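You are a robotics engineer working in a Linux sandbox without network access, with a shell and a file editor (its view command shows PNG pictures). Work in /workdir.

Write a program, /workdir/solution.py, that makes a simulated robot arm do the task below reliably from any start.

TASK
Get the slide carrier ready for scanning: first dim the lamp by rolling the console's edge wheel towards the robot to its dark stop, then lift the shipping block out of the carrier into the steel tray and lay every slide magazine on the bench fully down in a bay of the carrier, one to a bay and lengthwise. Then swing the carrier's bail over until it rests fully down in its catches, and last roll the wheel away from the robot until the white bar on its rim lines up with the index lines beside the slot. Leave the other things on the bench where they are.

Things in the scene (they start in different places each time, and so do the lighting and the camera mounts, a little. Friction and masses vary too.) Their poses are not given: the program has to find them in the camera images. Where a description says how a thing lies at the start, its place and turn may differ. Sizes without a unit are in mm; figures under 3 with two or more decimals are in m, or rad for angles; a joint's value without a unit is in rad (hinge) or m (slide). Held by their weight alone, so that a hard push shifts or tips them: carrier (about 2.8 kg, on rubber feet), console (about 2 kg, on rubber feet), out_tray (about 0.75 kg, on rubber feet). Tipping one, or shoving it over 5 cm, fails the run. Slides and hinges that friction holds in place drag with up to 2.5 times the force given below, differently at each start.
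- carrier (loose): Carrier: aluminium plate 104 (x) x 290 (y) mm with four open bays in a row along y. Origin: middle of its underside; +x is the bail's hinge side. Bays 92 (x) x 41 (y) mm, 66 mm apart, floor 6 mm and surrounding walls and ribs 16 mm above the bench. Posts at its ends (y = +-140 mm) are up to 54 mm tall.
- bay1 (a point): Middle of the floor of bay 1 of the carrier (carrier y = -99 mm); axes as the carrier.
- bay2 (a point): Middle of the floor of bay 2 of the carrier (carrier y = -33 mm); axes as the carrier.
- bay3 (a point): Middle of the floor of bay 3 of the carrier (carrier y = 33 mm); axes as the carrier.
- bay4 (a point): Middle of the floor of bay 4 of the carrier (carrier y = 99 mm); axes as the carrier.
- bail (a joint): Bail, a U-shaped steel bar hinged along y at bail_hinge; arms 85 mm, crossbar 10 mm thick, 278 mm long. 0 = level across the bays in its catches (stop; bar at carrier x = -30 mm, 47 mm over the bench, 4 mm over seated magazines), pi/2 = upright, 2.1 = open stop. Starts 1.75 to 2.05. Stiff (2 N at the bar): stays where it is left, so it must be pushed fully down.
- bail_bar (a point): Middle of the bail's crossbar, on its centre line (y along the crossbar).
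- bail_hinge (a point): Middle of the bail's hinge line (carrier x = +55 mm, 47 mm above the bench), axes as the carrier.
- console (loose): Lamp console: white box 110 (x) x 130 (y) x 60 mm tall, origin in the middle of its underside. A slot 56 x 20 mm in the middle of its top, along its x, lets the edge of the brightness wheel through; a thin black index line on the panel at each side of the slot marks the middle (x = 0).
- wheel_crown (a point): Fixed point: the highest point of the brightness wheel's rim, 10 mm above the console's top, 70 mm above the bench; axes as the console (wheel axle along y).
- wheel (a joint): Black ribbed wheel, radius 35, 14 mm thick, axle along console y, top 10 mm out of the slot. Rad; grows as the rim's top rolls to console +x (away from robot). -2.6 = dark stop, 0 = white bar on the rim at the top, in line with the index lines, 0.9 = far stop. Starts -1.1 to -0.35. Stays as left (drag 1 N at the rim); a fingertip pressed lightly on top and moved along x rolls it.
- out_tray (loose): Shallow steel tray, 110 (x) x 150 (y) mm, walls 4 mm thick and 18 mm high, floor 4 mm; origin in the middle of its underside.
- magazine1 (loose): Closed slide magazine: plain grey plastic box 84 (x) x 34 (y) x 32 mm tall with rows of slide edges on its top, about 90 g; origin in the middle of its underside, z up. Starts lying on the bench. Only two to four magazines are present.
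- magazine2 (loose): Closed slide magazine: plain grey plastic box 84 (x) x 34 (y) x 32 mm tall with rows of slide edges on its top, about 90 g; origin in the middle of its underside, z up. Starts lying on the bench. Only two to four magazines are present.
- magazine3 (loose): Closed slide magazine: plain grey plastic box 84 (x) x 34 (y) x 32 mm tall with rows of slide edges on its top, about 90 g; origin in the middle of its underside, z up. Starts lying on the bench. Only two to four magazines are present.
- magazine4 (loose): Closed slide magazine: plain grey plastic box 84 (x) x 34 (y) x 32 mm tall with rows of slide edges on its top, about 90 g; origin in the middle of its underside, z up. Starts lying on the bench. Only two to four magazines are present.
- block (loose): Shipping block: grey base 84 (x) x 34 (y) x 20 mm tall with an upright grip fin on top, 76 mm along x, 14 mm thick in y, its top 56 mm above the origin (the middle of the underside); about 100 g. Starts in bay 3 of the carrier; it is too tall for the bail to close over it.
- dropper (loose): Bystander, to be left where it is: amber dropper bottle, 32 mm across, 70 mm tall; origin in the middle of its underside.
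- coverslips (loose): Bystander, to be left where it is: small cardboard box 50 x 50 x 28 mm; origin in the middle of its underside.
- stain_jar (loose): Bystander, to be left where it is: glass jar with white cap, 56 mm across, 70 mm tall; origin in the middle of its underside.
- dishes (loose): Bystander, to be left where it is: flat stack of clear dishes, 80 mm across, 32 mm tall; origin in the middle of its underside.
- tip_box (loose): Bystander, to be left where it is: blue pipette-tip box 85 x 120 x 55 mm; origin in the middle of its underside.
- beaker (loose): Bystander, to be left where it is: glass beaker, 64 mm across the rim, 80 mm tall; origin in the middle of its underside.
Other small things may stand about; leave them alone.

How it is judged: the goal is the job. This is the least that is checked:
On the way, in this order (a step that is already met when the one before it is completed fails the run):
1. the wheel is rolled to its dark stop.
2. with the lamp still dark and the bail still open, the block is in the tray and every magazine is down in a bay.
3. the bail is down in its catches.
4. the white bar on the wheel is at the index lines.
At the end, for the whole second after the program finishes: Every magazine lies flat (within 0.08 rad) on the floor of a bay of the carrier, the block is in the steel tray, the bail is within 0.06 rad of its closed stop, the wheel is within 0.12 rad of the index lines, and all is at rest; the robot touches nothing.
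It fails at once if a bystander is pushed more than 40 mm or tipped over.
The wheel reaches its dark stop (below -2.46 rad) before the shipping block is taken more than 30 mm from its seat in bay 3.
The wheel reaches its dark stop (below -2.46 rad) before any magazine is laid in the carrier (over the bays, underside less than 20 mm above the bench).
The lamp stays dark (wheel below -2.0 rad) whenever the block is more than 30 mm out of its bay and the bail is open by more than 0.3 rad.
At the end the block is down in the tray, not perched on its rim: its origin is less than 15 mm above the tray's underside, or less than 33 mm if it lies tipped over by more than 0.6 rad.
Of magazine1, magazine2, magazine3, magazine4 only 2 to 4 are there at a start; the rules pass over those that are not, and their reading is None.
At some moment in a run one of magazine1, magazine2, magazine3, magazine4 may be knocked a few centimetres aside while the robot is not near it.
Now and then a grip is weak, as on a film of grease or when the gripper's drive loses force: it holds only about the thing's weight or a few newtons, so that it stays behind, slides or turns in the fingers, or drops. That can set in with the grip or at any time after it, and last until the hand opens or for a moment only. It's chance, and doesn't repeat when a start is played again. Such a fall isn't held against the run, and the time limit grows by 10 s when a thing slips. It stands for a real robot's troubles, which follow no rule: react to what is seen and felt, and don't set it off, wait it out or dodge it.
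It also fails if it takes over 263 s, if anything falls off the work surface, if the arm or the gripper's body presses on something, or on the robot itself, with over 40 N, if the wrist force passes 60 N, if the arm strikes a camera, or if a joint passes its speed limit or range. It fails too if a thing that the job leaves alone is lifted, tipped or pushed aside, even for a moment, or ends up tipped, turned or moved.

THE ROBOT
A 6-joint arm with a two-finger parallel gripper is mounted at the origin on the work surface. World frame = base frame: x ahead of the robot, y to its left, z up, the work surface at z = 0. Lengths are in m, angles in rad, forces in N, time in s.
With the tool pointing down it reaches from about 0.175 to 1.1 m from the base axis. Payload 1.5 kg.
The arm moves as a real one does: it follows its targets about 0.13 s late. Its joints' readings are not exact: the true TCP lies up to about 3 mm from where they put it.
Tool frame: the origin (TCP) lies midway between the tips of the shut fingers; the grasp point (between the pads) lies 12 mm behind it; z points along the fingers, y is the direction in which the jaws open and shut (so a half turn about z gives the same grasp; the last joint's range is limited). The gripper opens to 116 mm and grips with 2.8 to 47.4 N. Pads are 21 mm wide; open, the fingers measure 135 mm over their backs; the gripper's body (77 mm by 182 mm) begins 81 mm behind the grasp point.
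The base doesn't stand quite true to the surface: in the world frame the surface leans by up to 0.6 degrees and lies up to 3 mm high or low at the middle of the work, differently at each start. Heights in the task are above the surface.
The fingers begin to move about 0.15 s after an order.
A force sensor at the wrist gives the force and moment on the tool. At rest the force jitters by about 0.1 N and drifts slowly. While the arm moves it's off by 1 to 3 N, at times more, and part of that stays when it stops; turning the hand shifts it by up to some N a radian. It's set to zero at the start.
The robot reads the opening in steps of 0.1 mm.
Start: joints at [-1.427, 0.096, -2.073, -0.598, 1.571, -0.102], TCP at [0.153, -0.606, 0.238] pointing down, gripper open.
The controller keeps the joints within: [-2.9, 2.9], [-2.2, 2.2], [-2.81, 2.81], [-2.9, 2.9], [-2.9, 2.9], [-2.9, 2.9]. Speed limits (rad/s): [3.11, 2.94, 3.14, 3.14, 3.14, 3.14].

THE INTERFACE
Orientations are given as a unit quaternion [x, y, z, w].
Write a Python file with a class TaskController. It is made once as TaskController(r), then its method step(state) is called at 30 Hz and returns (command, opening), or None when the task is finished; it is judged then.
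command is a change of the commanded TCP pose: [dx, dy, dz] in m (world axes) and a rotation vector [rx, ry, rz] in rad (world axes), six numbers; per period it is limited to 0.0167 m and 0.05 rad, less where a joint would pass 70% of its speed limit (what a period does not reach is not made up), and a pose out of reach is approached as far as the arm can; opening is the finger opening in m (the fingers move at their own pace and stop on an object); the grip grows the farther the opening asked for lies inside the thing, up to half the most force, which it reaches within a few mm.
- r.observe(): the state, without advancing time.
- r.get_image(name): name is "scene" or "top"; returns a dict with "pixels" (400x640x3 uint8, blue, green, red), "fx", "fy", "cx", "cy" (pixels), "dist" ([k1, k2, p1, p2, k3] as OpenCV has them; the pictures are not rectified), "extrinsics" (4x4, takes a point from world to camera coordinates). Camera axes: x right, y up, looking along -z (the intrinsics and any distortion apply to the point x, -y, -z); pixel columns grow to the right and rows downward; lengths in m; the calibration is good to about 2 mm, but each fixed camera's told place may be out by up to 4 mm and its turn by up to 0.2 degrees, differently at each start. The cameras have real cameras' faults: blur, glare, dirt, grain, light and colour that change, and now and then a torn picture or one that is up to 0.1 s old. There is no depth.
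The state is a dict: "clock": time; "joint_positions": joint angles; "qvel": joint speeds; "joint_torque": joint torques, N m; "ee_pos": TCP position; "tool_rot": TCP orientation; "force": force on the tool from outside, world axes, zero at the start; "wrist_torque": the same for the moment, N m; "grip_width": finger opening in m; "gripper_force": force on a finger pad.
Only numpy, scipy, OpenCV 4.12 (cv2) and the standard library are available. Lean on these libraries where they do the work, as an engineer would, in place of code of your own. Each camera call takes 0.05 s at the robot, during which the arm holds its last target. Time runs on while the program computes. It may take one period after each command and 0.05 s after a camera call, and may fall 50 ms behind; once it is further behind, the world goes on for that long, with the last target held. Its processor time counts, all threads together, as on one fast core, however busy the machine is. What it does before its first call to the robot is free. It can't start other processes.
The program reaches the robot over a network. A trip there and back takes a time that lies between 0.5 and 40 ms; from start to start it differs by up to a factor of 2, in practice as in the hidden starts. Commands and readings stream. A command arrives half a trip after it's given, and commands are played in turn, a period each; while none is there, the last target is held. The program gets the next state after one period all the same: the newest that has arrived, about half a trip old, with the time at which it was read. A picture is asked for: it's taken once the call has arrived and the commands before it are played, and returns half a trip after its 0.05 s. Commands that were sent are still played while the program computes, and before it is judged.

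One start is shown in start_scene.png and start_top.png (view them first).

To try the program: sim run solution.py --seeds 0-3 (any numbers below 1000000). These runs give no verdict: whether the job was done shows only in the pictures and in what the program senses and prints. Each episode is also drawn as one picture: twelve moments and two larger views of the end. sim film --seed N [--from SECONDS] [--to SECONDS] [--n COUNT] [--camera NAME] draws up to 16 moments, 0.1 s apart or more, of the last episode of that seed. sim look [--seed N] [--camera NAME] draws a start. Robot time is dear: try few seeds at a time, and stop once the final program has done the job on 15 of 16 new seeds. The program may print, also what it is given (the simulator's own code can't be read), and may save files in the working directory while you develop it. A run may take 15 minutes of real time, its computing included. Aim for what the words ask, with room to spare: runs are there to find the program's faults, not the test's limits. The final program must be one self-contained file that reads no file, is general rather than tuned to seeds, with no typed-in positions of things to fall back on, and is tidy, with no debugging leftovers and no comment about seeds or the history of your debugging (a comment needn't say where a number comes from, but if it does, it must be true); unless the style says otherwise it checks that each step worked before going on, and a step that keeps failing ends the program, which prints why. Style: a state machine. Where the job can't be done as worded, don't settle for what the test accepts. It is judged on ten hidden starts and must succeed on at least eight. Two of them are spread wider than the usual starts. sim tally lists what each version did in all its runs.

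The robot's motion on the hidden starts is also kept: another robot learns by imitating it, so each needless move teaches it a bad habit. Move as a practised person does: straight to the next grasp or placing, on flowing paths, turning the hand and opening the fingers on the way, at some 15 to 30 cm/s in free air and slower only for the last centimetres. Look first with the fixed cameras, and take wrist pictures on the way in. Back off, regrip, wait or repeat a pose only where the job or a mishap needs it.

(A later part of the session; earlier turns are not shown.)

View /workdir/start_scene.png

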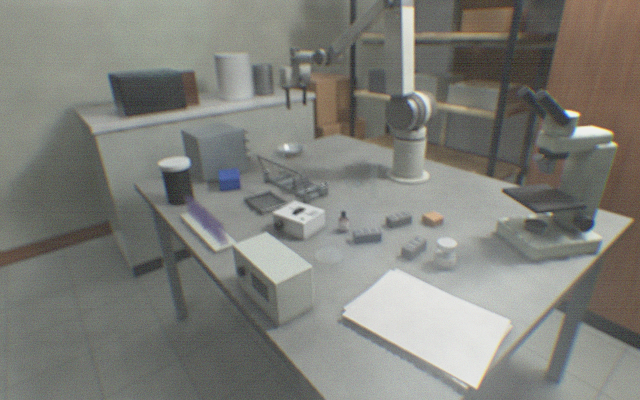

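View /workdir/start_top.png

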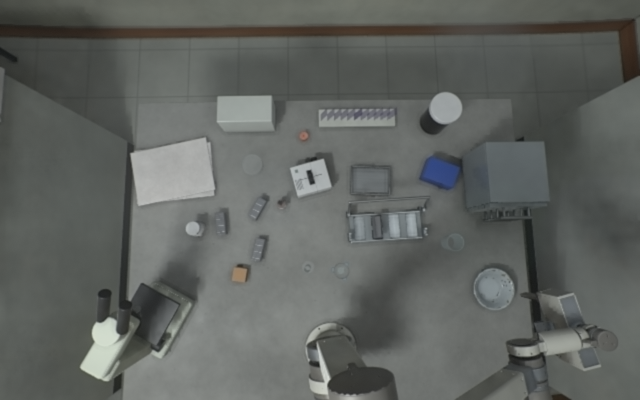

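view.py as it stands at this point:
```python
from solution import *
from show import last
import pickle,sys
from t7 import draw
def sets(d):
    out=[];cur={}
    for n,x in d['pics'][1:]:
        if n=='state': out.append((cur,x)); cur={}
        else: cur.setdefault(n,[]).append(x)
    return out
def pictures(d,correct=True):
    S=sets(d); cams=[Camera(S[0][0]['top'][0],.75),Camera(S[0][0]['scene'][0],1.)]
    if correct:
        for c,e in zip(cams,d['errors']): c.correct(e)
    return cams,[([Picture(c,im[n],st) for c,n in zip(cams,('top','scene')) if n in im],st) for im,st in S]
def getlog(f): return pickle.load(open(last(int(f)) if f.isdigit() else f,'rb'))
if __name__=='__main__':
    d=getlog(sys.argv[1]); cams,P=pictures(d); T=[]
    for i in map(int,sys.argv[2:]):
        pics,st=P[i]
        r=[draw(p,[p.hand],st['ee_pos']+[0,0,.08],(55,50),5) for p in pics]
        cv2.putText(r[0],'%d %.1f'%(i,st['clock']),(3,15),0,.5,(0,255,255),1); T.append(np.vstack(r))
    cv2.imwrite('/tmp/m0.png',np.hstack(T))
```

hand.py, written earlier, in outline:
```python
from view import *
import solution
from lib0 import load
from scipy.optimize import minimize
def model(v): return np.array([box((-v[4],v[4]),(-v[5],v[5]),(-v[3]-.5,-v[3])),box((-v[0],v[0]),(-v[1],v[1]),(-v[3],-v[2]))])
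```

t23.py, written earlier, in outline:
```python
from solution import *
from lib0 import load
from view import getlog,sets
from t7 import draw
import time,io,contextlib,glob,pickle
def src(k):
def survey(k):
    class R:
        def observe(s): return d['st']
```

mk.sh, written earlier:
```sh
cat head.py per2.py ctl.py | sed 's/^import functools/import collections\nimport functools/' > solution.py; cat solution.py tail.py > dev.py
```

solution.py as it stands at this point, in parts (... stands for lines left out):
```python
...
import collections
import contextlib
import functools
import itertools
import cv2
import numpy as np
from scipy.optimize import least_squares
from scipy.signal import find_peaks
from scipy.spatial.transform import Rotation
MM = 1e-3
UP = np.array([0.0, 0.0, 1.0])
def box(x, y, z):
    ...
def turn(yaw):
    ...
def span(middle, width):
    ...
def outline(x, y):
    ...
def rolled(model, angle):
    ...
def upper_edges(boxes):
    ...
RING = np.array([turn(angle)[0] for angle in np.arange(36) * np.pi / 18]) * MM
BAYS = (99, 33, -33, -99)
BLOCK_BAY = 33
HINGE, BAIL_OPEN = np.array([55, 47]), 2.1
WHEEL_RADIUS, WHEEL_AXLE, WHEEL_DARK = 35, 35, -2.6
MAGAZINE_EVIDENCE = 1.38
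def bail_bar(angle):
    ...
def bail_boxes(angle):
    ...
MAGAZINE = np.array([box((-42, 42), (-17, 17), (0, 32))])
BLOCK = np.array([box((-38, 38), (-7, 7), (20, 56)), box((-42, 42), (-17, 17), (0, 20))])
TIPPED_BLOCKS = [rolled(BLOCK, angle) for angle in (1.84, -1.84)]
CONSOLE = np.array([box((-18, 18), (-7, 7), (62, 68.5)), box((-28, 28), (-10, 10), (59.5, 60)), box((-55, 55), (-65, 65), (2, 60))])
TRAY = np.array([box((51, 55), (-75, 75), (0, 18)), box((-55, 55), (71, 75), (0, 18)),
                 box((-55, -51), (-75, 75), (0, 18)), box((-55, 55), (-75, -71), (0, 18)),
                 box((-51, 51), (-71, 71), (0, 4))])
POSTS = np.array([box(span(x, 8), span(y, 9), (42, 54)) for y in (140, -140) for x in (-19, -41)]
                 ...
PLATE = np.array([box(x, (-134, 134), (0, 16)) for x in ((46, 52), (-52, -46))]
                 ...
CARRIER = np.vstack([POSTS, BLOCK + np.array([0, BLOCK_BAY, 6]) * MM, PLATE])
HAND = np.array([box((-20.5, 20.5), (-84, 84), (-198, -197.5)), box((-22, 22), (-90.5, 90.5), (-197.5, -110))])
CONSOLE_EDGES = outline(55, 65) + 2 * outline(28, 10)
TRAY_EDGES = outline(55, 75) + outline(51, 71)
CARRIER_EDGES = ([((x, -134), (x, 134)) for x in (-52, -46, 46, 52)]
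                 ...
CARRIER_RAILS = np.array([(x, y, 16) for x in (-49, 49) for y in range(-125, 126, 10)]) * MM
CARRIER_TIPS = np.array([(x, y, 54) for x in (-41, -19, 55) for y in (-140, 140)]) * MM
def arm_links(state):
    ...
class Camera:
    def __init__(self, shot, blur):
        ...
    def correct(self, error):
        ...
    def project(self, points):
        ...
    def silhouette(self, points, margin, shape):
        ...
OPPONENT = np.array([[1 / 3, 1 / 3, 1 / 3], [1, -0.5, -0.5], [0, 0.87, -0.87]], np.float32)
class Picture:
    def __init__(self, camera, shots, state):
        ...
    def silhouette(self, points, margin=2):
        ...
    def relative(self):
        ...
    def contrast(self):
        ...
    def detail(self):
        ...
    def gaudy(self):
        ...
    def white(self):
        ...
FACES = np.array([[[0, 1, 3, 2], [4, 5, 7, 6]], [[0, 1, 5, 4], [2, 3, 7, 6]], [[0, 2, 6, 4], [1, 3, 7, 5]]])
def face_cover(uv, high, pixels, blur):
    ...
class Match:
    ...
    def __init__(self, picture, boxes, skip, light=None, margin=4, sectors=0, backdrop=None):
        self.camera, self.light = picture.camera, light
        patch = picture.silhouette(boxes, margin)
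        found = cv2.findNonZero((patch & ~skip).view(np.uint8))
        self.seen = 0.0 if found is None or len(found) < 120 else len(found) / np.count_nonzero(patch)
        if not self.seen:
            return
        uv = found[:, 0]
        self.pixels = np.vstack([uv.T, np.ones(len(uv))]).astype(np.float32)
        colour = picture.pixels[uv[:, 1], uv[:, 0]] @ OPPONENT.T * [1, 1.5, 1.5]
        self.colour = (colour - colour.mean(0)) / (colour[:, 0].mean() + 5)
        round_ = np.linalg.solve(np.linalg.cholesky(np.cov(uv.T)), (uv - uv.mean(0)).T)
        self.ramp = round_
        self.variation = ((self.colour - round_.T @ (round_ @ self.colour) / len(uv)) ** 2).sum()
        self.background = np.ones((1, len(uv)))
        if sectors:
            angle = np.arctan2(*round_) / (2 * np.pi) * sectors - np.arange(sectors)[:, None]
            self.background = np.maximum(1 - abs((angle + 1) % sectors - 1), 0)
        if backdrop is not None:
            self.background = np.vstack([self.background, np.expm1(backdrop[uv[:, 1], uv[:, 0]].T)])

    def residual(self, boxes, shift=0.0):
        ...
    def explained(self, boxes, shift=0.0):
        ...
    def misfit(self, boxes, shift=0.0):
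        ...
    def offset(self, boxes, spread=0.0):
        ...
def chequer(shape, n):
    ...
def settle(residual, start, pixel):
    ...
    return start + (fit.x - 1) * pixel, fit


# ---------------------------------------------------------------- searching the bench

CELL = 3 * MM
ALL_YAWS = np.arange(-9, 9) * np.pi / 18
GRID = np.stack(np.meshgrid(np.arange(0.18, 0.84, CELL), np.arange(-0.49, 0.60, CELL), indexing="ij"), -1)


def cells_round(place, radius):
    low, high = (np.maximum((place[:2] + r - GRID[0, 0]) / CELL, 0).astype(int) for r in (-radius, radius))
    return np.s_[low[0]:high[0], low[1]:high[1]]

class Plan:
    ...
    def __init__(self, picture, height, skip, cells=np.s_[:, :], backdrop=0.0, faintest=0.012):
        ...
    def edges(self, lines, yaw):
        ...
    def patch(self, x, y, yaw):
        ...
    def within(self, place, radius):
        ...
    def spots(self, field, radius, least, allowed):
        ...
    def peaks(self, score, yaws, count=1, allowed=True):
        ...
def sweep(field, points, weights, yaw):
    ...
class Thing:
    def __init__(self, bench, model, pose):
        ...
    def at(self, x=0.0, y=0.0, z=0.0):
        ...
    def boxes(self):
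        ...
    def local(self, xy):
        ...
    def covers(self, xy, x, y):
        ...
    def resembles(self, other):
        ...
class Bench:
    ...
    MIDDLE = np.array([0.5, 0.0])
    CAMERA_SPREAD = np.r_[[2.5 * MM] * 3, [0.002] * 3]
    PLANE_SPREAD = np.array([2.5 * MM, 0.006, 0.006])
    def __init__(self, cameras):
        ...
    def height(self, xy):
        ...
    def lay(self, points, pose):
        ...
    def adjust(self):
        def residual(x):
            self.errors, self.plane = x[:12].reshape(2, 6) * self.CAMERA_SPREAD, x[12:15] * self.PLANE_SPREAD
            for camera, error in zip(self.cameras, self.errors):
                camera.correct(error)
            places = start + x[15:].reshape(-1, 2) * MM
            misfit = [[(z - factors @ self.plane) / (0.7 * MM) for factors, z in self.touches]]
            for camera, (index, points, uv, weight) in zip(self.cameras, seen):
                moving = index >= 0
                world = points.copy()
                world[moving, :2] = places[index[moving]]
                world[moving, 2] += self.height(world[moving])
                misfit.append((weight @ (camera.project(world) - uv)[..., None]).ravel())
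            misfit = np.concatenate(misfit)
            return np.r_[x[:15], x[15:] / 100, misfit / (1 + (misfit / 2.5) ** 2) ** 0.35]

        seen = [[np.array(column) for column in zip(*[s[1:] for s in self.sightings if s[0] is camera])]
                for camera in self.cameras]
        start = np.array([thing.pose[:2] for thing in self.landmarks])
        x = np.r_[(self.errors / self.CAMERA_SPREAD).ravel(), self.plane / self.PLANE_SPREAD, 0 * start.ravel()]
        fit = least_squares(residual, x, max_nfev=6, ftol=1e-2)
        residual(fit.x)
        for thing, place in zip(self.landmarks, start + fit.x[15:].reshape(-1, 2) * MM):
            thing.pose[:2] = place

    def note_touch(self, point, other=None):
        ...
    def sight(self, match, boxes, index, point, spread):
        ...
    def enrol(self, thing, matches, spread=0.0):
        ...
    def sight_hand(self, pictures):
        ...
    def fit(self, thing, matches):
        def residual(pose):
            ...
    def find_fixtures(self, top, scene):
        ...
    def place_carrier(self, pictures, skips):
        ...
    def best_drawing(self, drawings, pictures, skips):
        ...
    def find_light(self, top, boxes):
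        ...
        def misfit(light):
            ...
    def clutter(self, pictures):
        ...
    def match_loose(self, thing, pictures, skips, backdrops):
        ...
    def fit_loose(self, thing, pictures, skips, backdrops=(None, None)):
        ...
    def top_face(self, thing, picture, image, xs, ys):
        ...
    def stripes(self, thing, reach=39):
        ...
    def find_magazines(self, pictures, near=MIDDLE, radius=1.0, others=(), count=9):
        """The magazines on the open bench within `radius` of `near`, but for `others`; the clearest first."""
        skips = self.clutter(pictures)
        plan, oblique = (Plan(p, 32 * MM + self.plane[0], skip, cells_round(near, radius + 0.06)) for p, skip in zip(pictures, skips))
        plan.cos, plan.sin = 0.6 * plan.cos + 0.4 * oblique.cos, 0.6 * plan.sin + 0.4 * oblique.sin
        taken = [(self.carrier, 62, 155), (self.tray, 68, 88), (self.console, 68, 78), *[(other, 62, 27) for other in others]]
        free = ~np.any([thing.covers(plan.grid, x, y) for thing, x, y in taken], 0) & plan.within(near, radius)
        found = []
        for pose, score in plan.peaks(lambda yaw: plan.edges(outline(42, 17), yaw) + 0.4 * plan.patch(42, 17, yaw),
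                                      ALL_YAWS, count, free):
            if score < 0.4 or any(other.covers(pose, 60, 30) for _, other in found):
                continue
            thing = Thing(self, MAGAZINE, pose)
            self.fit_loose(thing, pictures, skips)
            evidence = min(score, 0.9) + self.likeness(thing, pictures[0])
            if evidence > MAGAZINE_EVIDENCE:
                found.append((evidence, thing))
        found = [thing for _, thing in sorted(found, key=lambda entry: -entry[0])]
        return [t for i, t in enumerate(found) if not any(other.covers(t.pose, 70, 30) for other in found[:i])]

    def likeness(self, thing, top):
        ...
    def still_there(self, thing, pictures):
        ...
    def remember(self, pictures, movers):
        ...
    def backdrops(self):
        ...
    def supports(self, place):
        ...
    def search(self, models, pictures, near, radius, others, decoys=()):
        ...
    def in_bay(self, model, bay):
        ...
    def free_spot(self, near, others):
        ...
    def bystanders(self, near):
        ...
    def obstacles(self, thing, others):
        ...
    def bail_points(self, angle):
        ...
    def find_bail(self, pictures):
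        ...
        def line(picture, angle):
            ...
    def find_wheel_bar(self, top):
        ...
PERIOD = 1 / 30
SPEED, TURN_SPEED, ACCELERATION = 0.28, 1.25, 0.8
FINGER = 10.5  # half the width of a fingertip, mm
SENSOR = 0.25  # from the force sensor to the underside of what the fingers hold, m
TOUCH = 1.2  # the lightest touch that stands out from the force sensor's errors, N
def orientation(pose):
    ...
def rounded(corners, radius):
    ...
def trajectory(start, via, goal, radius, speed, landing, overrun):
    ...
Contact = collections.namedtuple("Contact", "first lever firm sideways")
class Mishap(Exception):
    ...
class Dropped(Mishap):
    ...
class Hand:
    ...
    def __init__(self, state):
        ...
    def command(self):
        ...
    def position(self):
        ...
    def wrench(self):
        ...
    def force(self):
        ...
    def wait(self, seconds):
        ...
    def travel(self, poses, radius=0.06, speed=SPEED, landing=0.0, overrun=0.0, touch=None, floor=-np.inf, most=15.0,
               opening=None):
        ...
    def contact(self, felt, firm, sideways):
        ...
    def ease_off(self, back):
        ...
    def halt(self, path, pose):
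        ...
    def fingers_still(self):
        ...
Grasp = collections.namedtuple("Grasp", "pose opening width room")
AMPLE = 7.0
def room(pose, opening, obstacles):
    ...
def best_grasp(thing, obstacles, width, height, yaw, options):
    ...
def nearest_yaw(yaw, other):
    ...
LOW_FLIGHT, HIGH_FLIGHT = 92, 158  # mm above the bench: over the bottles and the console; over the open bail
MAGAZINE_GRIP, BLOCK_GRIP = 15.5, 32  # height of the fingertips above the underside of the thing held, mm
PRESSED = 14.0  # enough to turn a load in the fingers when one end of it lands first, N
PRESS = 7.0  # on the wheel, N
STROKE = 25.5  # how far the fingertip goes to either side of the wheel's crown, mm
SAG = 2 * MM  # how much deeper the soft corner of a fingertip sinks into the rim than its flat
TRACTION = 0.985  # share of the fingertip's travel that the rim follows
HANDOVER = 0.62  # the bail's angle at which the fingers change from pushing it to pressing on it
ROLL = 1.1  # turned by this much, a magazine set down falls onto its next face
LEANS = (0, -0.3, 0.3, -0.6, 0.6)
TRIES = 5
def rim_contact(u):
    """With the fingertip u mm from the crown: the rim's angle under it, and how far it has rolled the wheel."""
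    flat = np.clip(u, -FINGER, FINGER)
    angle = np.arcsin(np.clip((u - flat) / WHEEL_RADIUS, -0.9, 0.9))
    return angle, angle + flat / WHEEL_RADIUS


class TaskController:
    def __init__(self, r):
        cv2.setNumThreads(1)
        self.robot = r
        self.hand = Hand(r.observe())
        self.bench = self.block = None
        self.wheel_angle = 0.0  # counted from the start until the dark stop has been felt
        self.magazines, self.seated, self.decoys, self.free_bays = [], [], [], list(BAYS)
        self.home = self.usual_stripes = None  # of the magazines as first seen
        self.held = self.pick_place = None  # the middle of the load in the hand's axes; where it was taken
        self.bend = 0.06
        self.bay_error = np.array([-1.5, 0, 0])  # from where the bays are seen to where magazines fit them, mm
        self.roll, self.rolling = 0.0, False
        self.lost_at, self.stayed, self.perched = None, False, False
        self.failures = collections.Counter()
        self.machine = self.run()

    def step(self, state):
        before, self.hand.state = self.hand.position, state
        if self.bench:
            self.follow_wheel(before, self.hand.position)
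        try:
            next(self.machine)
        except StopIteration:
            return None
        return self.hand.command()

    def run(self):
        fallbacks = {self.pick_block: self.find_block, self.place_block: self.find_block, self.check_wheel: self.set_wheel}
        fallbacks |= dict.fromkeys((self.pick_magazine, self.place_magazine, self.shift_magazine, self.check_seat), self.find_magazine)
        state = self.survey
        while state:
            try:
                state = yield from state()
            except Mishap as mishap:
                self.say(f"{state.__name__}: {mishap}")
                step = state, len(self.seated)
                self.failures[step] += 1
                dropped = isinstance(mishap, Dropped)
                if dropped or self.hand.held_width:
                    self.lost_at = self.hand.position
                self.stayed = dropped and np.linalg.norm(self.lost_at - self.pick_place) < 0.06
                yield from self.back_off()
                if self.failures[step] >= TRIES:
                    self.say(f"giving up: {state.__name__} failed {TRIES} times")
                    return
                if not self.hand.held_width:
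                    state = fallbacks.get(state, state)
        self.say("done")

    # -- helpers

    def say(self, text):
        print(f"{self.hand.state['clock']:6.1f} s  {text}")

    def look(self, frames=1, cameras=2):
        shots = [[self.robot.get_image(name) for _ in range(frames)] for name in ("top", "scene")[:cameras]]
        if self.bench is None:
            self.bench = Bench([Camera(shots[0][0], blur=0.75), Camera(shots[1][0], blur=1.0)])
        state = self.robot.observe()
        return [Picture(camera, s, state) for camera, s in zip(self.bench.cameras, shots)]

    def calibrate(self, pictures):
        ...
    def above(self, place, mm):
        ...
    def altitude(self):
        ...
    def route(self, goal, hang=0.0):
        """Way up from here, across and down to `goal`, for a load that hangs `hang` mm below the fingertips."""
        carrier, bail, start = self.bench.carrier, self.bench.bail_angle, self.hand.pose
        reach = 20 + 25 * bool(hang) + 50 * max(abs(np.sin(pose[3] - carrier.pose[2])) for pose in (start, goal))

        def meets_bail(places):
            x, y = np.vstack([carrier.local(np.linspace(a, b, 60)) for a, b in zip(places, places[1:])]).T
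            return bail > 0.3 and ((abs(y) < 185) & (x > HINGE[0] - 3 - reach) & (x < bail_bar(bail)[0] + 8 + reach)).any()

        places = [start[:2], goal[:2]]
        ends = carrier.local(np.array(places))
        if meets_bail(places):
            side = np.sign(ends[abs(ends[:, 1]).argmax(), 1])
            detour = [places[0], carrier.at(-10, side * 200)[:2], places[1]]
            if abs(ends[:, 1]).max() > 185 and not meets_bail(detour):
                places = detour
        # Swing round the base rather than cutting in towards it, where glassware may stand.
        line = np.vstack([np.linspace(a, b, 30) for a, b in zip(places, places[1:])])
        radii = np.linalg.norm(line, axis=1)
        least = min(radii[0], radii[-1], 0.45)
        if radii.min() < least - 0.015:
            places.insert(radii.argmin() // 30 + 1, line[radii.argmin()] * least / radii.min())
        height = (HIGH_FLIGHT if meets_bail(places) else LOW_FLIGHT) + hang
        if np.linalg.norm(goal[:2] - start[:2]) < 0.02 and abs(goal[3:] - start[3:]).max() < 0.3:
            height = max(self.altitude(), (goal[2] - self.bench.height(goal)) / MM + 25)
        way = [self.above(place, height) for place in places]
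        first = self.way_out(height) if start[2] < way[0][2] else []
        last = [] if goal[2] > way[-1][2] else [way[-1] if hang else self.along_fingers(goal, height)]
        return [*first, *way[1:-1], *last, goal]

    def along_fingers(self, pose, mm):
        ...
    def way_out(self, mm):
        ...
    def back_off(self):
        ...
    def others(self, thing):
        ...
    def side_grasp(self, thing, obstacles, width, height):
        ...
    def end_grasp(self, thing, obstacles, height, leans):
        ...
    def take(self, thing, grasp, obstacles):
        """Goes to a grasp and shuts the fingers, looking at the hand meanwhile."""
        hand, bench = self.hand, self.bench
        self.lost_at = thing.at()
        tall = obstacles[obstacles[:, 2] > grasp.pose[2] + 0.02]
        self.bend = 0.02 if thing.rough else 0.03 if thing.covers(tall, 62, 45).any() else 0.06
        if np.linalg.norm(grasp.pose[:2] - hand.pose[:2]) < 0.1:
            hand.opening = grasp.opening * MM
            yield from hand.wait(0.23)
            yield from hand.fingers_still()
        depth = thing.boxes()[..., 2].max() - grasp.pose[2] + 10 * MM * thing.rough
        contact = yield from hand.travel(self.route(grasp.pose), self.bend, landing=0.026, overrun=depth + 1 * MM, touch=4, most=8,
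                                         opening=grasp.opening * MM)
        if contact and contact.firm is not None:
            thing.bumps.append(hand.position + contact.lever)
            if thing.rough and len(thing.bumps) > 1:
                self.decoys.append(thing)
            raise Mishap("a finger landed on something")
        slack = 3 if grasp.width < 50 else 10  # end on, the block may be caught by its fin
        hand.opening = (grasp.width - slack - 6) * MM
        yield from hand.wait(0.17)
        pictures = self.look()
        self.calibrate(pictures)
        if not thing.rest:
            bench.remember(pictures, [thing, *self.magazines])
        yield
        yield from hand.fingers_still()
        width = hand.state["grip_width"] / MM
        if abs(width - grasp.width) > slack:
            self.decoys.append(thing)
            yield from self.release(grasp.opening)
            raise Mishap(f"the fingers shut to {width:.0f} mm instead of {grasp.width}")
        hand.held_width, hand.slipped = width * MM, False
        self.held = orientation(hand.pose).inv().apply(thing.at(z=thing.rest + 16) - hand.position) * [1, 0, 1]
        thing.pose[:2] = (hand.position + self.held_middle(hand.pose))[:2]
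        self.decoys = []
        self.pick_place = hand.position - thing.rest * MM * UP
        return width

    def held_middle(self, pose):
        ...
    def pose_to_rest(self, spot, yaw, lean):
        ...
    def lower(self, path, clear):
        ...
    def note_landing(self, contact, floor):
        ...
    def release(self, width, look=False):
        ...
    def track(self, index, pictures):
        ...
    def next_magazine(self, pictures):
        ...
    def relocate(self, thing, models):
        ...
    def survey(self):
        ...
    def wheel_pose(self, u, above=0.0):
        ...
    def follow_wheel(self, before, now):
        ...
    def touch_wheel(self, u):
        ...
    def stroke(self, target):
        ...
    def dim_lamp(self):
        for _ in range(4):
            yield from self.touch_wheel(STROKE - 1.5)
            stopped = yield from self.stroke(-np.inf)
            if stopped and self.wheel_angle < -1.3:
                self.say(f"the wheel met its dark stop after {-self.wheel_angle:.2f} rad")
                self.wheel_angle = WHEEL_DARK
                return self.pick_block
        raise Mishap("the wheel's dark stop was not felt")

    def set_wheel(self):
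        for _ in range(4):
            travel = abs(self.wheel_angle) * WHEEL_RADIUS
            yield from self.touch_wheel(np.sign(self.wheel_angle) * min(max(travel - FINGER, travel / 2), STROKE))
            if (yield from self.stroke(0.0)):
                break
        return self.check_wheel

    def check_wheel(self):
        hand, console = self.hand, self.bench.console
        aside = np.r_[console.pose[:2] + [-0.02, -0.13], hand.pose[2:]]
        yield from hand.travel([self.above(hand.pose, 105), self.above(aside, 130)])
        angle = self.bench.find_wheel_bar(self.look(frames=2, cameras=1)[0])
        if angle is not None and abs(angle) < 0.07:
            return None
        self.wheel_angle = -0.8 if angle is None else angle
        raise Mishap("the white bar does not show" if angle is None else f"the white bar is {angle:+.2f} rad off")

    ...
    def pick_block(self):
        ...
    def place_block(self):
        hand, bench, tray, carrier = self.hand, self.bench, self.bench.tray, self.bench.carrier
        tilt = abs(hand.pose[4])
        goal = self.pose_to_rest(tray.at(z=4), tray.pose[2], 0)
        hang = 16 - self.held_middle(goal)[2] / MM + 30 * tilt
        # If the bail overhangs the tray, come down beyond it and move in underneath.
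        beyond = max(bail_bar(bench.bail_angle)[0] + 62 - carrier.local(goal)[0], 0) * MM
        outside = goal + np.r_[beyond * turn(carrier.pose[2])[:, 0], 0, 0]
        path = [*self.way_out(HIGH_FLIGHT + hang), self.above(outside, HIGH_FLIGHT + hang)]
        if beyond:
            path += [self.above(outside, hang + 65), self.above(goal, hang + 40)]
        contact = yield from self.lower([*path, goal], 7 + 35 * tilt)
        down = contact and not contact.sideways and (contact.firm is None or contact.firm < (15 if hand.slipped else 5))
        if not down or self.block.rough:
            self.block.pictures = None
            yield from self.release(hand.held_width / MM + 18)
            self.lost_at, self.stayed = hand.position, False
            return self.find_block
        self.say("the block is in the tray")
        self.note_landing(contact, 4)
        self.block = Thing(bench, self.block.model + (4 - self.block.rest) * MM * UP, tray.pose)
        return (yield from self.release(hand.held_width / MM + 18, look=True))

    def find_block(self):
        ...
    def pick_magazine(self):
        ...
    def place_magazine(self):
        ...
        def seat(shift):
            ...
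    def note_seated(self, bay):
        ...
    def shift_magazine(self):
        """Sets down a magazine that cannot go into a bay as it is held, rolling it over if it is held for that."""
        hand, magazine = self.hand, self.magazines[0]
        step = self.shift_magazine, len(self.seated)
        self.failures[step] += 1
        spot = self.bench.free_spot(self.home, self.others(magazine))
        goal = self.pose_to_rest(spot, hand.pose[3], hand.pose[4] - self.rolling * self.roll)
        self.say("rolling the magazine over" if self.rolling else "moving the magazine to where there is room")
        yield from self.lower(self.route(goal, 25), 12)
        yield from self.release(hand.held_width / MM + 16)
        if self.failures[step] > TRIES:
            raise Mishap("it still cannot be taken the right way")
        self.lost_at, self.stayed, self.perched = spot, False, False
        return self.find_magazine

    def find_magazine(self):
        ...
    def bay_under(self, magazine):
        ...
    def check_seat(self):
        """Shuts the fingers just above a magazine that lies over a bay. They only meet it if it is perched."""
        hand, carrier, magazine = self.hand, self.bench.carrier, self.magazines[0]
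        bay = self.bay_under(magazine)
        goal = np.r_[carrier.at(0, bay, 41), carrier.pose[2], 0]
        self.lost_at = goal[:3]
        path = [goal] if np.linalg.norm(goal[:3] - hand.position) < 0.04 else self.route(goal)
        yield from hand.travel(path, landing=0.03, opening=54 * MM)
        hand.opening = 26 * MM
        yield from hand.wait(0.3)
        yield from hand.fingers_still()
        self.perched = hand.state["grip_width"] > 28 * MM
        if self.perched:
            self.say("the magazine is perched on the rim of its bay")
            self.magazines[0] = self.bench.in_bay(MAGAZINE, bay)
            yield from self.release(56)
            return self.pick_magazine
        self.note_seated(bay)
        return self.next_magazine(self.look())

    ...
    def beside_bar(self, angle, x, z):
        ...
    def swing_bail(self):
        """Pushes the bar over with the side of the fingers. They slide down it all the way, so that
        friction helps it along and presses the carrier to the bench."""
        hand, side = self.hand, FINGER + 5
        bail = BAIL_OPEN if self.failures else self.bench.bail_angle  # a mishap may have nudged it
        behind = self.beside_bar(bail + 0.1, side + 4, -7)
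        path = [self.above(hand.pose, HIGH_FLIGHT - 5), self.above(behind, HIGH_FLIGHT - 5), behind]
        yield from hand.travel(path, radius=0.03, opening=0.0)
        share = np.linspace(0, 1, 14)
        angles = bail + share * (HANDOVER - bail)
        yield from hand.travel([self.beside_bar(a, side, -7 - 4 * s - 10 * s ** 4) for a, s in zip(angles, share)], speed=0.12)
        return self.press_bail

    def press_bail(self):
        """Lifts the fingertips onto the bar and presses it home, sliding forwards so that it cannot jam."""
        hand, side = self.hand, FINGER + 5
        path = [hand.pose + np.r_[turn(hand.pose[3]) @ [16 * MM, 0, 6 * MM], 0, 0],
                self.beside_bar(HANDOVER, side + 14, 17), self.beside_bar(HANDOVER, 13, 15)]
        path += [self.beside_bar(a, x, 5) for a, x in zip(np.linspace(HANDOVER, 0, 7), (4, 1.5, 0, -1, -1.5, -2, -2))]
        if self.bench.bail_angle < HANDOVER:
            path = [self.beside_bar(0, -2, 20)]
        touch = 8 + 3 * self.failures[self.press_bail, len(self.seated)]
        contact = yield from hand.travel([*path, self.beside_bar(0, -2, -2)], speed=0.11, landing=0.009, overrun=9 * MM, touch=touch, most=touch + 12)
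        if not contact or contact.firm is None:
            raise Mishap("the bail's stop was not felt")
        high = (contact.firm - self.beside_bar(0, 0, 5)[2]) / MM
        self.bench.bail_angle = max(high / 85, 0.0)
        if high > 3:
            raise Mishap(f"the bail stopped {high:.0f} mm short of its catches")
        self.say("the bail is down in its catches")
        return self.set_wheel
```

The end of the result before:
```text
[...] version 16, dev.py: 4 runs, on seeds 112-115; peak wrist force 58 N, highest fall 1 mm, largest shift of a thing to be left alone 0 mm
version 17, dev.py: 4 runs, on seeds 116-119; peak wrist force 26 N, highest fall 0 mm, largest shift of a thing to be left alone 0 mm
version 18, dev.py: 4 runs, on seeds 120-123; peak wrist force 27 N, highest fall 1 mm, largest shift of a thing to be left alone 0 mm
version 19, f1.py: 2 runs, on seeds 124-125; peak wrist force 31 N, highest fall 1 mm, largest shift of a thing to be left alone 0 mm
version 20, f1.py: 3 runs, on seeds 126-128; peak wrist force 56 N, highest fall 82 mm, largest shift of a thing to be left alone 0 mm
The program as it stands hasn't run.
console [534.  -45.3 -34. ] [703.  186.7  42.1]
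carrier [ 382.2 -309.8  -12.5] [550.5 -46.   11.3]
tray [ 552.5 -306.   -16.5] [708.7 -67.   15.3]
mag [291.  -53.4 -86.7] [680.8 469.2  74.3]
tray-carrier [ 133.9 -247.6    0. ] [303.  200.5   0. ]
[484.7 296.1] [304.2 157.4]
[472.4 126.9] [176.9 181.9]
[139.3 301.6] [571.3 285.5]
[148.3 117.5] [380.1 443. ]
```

```bash
cd /workdir && export OMP_NUM_THREADS=1 OPENBLAS_NUM_THREADS=1; cat > df.py <<'E'
from view import *
T=[]
for f in sys.argv[1:]:
    d=getlog(f); cams,P=pictures(d); a,b=P[0][0][0],P[-1][0][0]
    g=np.dstack([a.relative[...,0],b.relative[...,0],b.relative[...,0]])
    T.append(cv2.resize((128+g*250).clip(0,255).astype(np.uint8)[90:320,140:520],None,fx=2.2,fy=2.2,interpolation=cv2.INTER_CUBIC))
T+=[0*T[0]]*(-len(T)%2)
cv2.imwrite('/tmp/m0.png',np.vstack([np.hstack(T[i:i+2]) for i in range(0,len(T),2)]))
E
python3 df.py logs/r222362_11860.pkl logs/r222367_11858.pkl
```

View /tmp/m0.png

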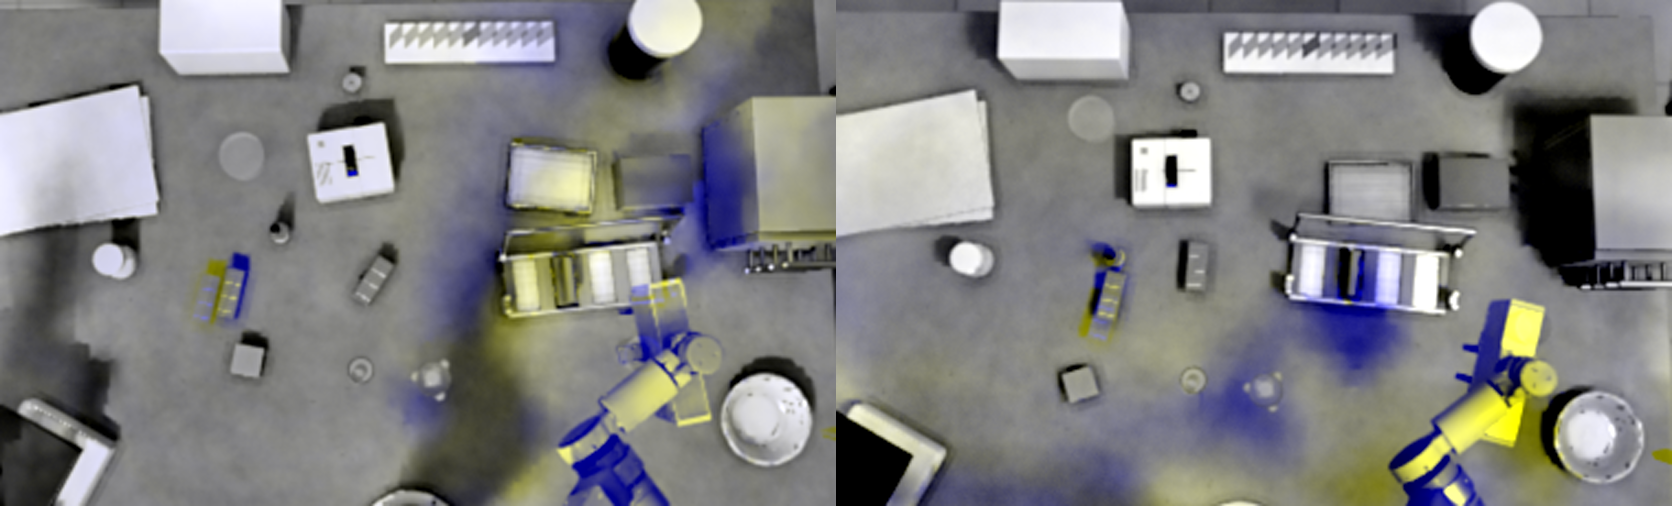

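```bash
cd /workdir && export OMP_NUM_THREADS=1 OPENBLAS_NUM_THREADS=1; python3 - <<'E'
s=open('ctl.py').read()
def rep(a,b,n=1):
    global s
    assert s.count(a)>=1,a
    s=s.replace(a,b) if n==0 else s.replace(a,b,n)
rep("""        contact = yield from hand.travel(self.route(grasp.pose), self.bend, landing=0.026, overrun=depth + 1 * MM, touch=4, most=8,
                                         opening=grasp.opening * MM)
""","""        contact = yield from hand.travel(self.route(grasp.pose), self.bend, landing=0.014 if thing.rough else 0.022,
                                         overrun=depth, touch=3, most=8, opening=grasp.opening * MM)
""")
open('ctl.py','w').write(s)
s=open('per2.py').read()
rep("np.arange(-0.49, 0.60, CELL)","np.arange(-0.535, 0.63, CELL)")
rep("""            if evidence > MAGAZINE_EVIDENCE:""","""            getattr(self, 'ev', []).append((evidence, thing)) #DEBUG
            if evidence > MAGAZINE_EVIDENCE:""")
open('per2.py','w').write(s)
E
sh mk.sh; cp full.py solution.py; cat > t27.py <<'E'
from t23 import *
import solution
KEYS=list(range(56))+sorted(glob.glob('logs/r222[359]*')+glob.glob('logs/r223*')+glob.glob('logs/r224*'))
TR=[];FA=[]
for k in KEYS:
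    solution.Bench.ev=[]; c=survey(k); ev=solution.Bench.ev
    for e,t in ev:
        hit=any(m is t for m in c.magazines); dup=any(m.covers(t.pose,70,30) for m in c.magazines)
        if hit: TR.append((e,k,t))
        elif not dup: FA.append((e,k,t))
TR.sort(key=lambda x:x[0]); FA.sort(key=lambda x:-x[0])
print(len(TR),[(round(float(e),2),k) for e,k,t in TR[:10]]); print([(round(float(e),2),k,t.pose.round(2).tolist()) for e,k,t in FA[:10]])
def tile(e,t):
    try: im=np.vstack([draw(p,[],t.at(z=20),(20,20),4) for p in t.pictures]); assert im.shape==(320,160,3)
    except Exception: im=np.zeros((320,160,3),np.uint8)
    cv2.putText(im,'%.2f'%e,(3,15),0,.5,(0,255,255),1); return im
cv2.imwrite('/tmp/m0.png',np.vstack([np.hstack([tile(e,t) for e,k,t in L[:10]]) for L in (TR,FA)]))
E
python3 t27.py; sh mk.sh
```

View /tmp/m0.png

```text
245 [(1.5, 35), (1.51, 5), (1.53, 2), (1.59, 'logs/r223705_10561.pkl'), (1.59, 'logs/r223921_19471.pkl'), (1.59, 'logs/r223705_10561.pkl'), (1.61, 'logs/r224066_27178.pkl'), (1.62, 'logs/r223705_10561.pkl'), (1.63, 'logs/r222530_24541.pkl'), (1.63, 22)]
[(1.27, 47, [0.54, -0.54, 0.18]), (1.22, 54, [0.29, -0.05, -1.23]), (1.21, 6, [0.29, -0.05, -1.25]), (1.18, 46, [0.29, -0.04, -1.18]), (1.17, 51, [0.45, 0.5, 0.56]), (1.17, 'logs/r224358_2983.pkl', [0.52, 0.51, -1.49]), (1.17, 26, [0.29, -0.04, 1.87]), (1.16, 'logs/r222362_11860.pkl', [0.27, -0.04, 0.49]), (1.16, 'logs/r224032_27180.pkl', [0.53, -0.55, 0.29]), (1.16, 'logs/r224032_27180.pkl', [0.49, 0.16, 0.62])]
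```

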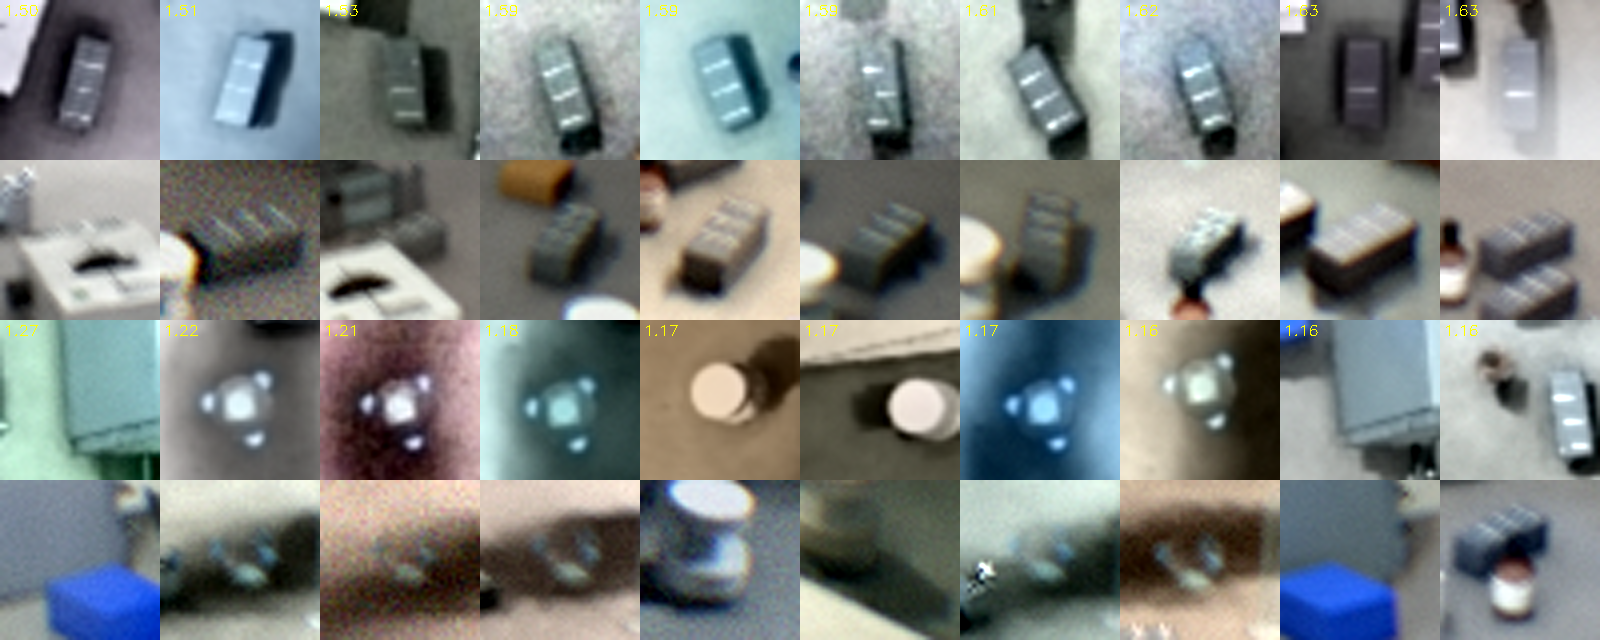

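```bash
cd /workdir && python3 - <<'E'
def rep(a,b,n=1):
    global s
    assert s.count(a)>=1,a
    s=s.replace(a,b) if n==0 else s.replace(a,b,n)
s=open('per2.py').read()
rep("np.arange(-0.535, 0.63, CELL)","np.arange(-0.511, 0.63, CELL)")
rep("""            getattr(self, 'ev', []).append((evidence, thing)) #DEBUG\n""","")
rep("""            for camera, (index, points, uv, weight) in zip(self.cameras, seen):""","""            for camera, (index, points, uv, weight) in seen.items():""")
rep("""        seen = [[np.array(column) for column in zip(*[s[1:] for s in self.sightings if s[0] is camera])]
                for camera in self.cameras]
""","""        seen = {camera: [s[1:] for s in self.sightings if s[0] is camera] for camera in self.cameras}
        seen = {camera: [np.array(column) for column in zip(*rows)] for camera, rows in seen.items() if rows}
""")
rep("""        round_ = np.linalg.solve(np.linalg.cholesky(np.cov(uv.T)), (uv - uv.mean(0)).T)
        self.ramp = round_
        self.variation = ((self.colour - round_.T @ (round_ @ self.colour) / len(uv)) ** 2).sum()
""","""        self.ramp = np.linalg.solve(np.linalg.cholesky(np.cov(uv.T)), (uv - uv.mean(0)).T)
        self.variation = ((self.colour - self.ramp.T @ (self.ramp @ self.colour) / len(uv)) ** 2).sum()
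""")
rep("np.arctan2(*round_)","np.arctan2(*self.ramp)")
open('per2.py','w').write(s)
s=open('ctl.py').read()
a=s.index("    def run(self):"); b=s.index("    # -- helpers")
s=s[:a]+'''    def run(self):
        """The state machine. After a mishap a state is tried again, or with empty fingers hands over to its fallback."""
        fallbacks = {self.check_wheel: self.set_wheel}
        fallbacks |= dict.fromkeys((self.pick_block, self.place_block), self.find_block)
        fallbacks |= dict.fromkeys((self.pick_magazine, self.place_magazine, self.shift_magazine, self.check_seat),
                                   self.find_magazine)
        visits = collections.Counter()
        state = self.survey
        while state:
            visits[state, len(self.seated)] += 1
            self.tries = visits[state, len(self.seated)]
            if self.tries > TRIES:
                self.say(f"giving up after {TRIES} tries of {state.__name__}; the last trouble: {self.trouble}")
                return
            try:
                state = yield from state()
            except Mishap as mishap:
                self.note_trouble(f"{state.__name__}: {mishap}")
                dropped = isinstance(mishap, Dropped)
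                if dropped or self.hand.held_width:
                    self.lost_at = self.hand.position
                self.stayed = dropped and np.linalg.norm(self.lost_at - self.pick_place) < 0.06
                yield from self.back_off()
                if not self.hand.held_width:
                    state = fallbacks.get(state, state)
        self.say("the carrier is ready for scanning")

'''+s[b:]
rep("TRIES = 5","TRIES = 7")
rep("""    def look(self, frames=1""","""    def note_trouble(self, text):
        self.trouble = text
        self.say(text)

    def look(self, frames=1""")
a=s.index("        self.bench = self.block = None"); b=s.index("        self.machine = self.run()")
s=s[:a]+'''        self.bench = self.block = None
        self.magazines, self.seated, self.free_bays = [], [], list(BAYS)
        self.home = self.usual_stripes = None  # of the magazines as first seen
        self.wheel_angle = 0.0  # counted from the start until the dark stop has been felt
        self.bay_error = np.array([-1.5, 0, 0])  # from where the bays are seen to where magazines fit them, mm
        self.held = self.pick_place = None  # the middle of the load in the hand's axes; where it was taken
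        self.bend = 0.06  # how widely the corners of the way to and from a grasp are rounded
        self.roll, self.rolling = 0.0, False  # the turn that rights a magazine on its side; whether it is held for that
        self.perched = False  # the magazine in work would not go down into its bay
        self.lost_at, self.stayed = None, False  # where a thing went missing; whether it just stayed behind
        self.decoys = []  # findings of it that proved false
        self.tries, self.trouble = 0, None
'''+s[b:]
rep("""        reach = 20 + 25 * bool(hang) + 50 * max(abs(np.sin(pose[3] - carrier.pose[2])) for pose in (start, goal))
""","""        askew = max(abs(np.sin(pose[3] - carrier.pose[2])) * carrier.covers(pose, 250, 220) for pose in (start, goal))
        reach = 20 + 25 * bool(hang) + 50 * askew
""")
rep("""        step = self.shift_magazine, len(self.seated)
        self.failures[step] += 1
""","")
rep("""        if self.failures[step] > TRIES:
            raise Mishap("it still cannot be taken the right way")
""","")
rep("""        self.say("rolling the magazine over" if self.rolling else "moving the magazine to where there is room")""",
"""        self.note_trouble("a magazine has to be " + ("rolled over" if self.rolling else "set down and taken afresh"))""")
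rep("""            self.say("the magazine is perched on the rim of its bay")""","""            self.note_trouble("a magazine is perched on the rim of its bay")""")
rep("BAIL_OPEN if self.failures else","BAIL_OPEN if self.trouble else")
rep("touch = 8 + 3 * self.failures[self.press_bail, len(self.seated)]","touch = min(5 + 3 * self.tries, 17)")
rep("""            self.block.pictures = None
""","""            self.note_trouble("the block was not felt to sit flat in the tray")
            self.block.pictures = None
""")
rep("""        for _ in range(4):
            travel = abs(self.wheel_angle) * WHEEL_RADIUS
""","""        for _ in range(4):
            travel = abs(self.wheel_angle) * WHEEL_RADIUS
            if travel < 2:
                break
""")
rep("[self.above(hand.pose, 105), self.above(aside, 130)]","[self.above(hand.pose, max(self.altitude(), 105)), self.above(aside, 130)]")
rep("""        if angle is not None and abs(angle) < 0.07:
            return None
        self.wheel_angle = -0.8 if angle is None else angle
        raise Mishap("the white bar does not show" if angle is None else f"the white bar is {angle:+.2f} rad off")
""","""        if angle is None:
            yield from hand.wait(0.5)
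            raise Mishap("the white bar does not show")
        self.wheel_angle = angle
        if abs(angle) > 0.07:
            raise Mishap(f"the white bar is {angle:+.2f} rad off")
        self.say(f"the white bar is {angle:+.2f} rad from the index lines")
        return None
""")
open('ctl.py','w').write(s)
E
sh mk.sh; awk 'length>128 {print FILENAME":"FNR": "length}' solution.py; awk 'length>128' solution.py; grep -n "failures" solution.py; python3 -m pyflakes solution.py 2>/dev/null
```

```text
solution.py:76: 132
solution.py:83: 129
solution.py:479: 129
solution.py:490: 151
solution.py:571: 134
solution.py:930: 132
solution.py:1117: 132
solution.py:1549: 150
CONSOLE = np.array([box((-18, 18), (-7, 7), (62, 68.5)), box((-28, 28), (-10, 10), (59.5, 60)), box((-55, 55), (-65, 65), (2, 60))])
                 + [box((-46, 46), y, (6, 16)) for y in ((119.5, 134), span(66, 25), span(0, 25), span(-66, 25), (-134, -119.5))]
        self.enrol(self.console, [Match(p, boxes, p.hidden, margin=m, sectors=8) for p, m in ((top, 4), (scene, 6))], spread=3.0)
        pose, tray_score = plan.peaks(lambda yaw: plan.edges(TRAY_EDGES, yaw) + 0.5 * plan.patch(54, 74, yaw) - 0.4 * busy, yaws[::2], allowed=free)[0]
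        plan, oblique = (Plan(p, 32 * MM + self.plane[0], skip, cells_round(near, radius + 0.06)) for p, skip in zip(pictures, skips))
    parts = ((local, 55, [FINGER, opening / 2 + 9.5, 55]), (local[overhead], 55, [44, opening / 2, 55]), (local, 153, [30, 91, 50]))
        options = [(lean / 10, along, *opening) for along in (0, -13, 13, -26, 26) for opening in openings for lean in range(-6, 7)]
        contact = yield from hand.travel([*path, self.beside_bar(0, -2, -2)], speed=0.11, landing=0.009, overrun=9 * MM, touch=touch, most=touch + 12)
```

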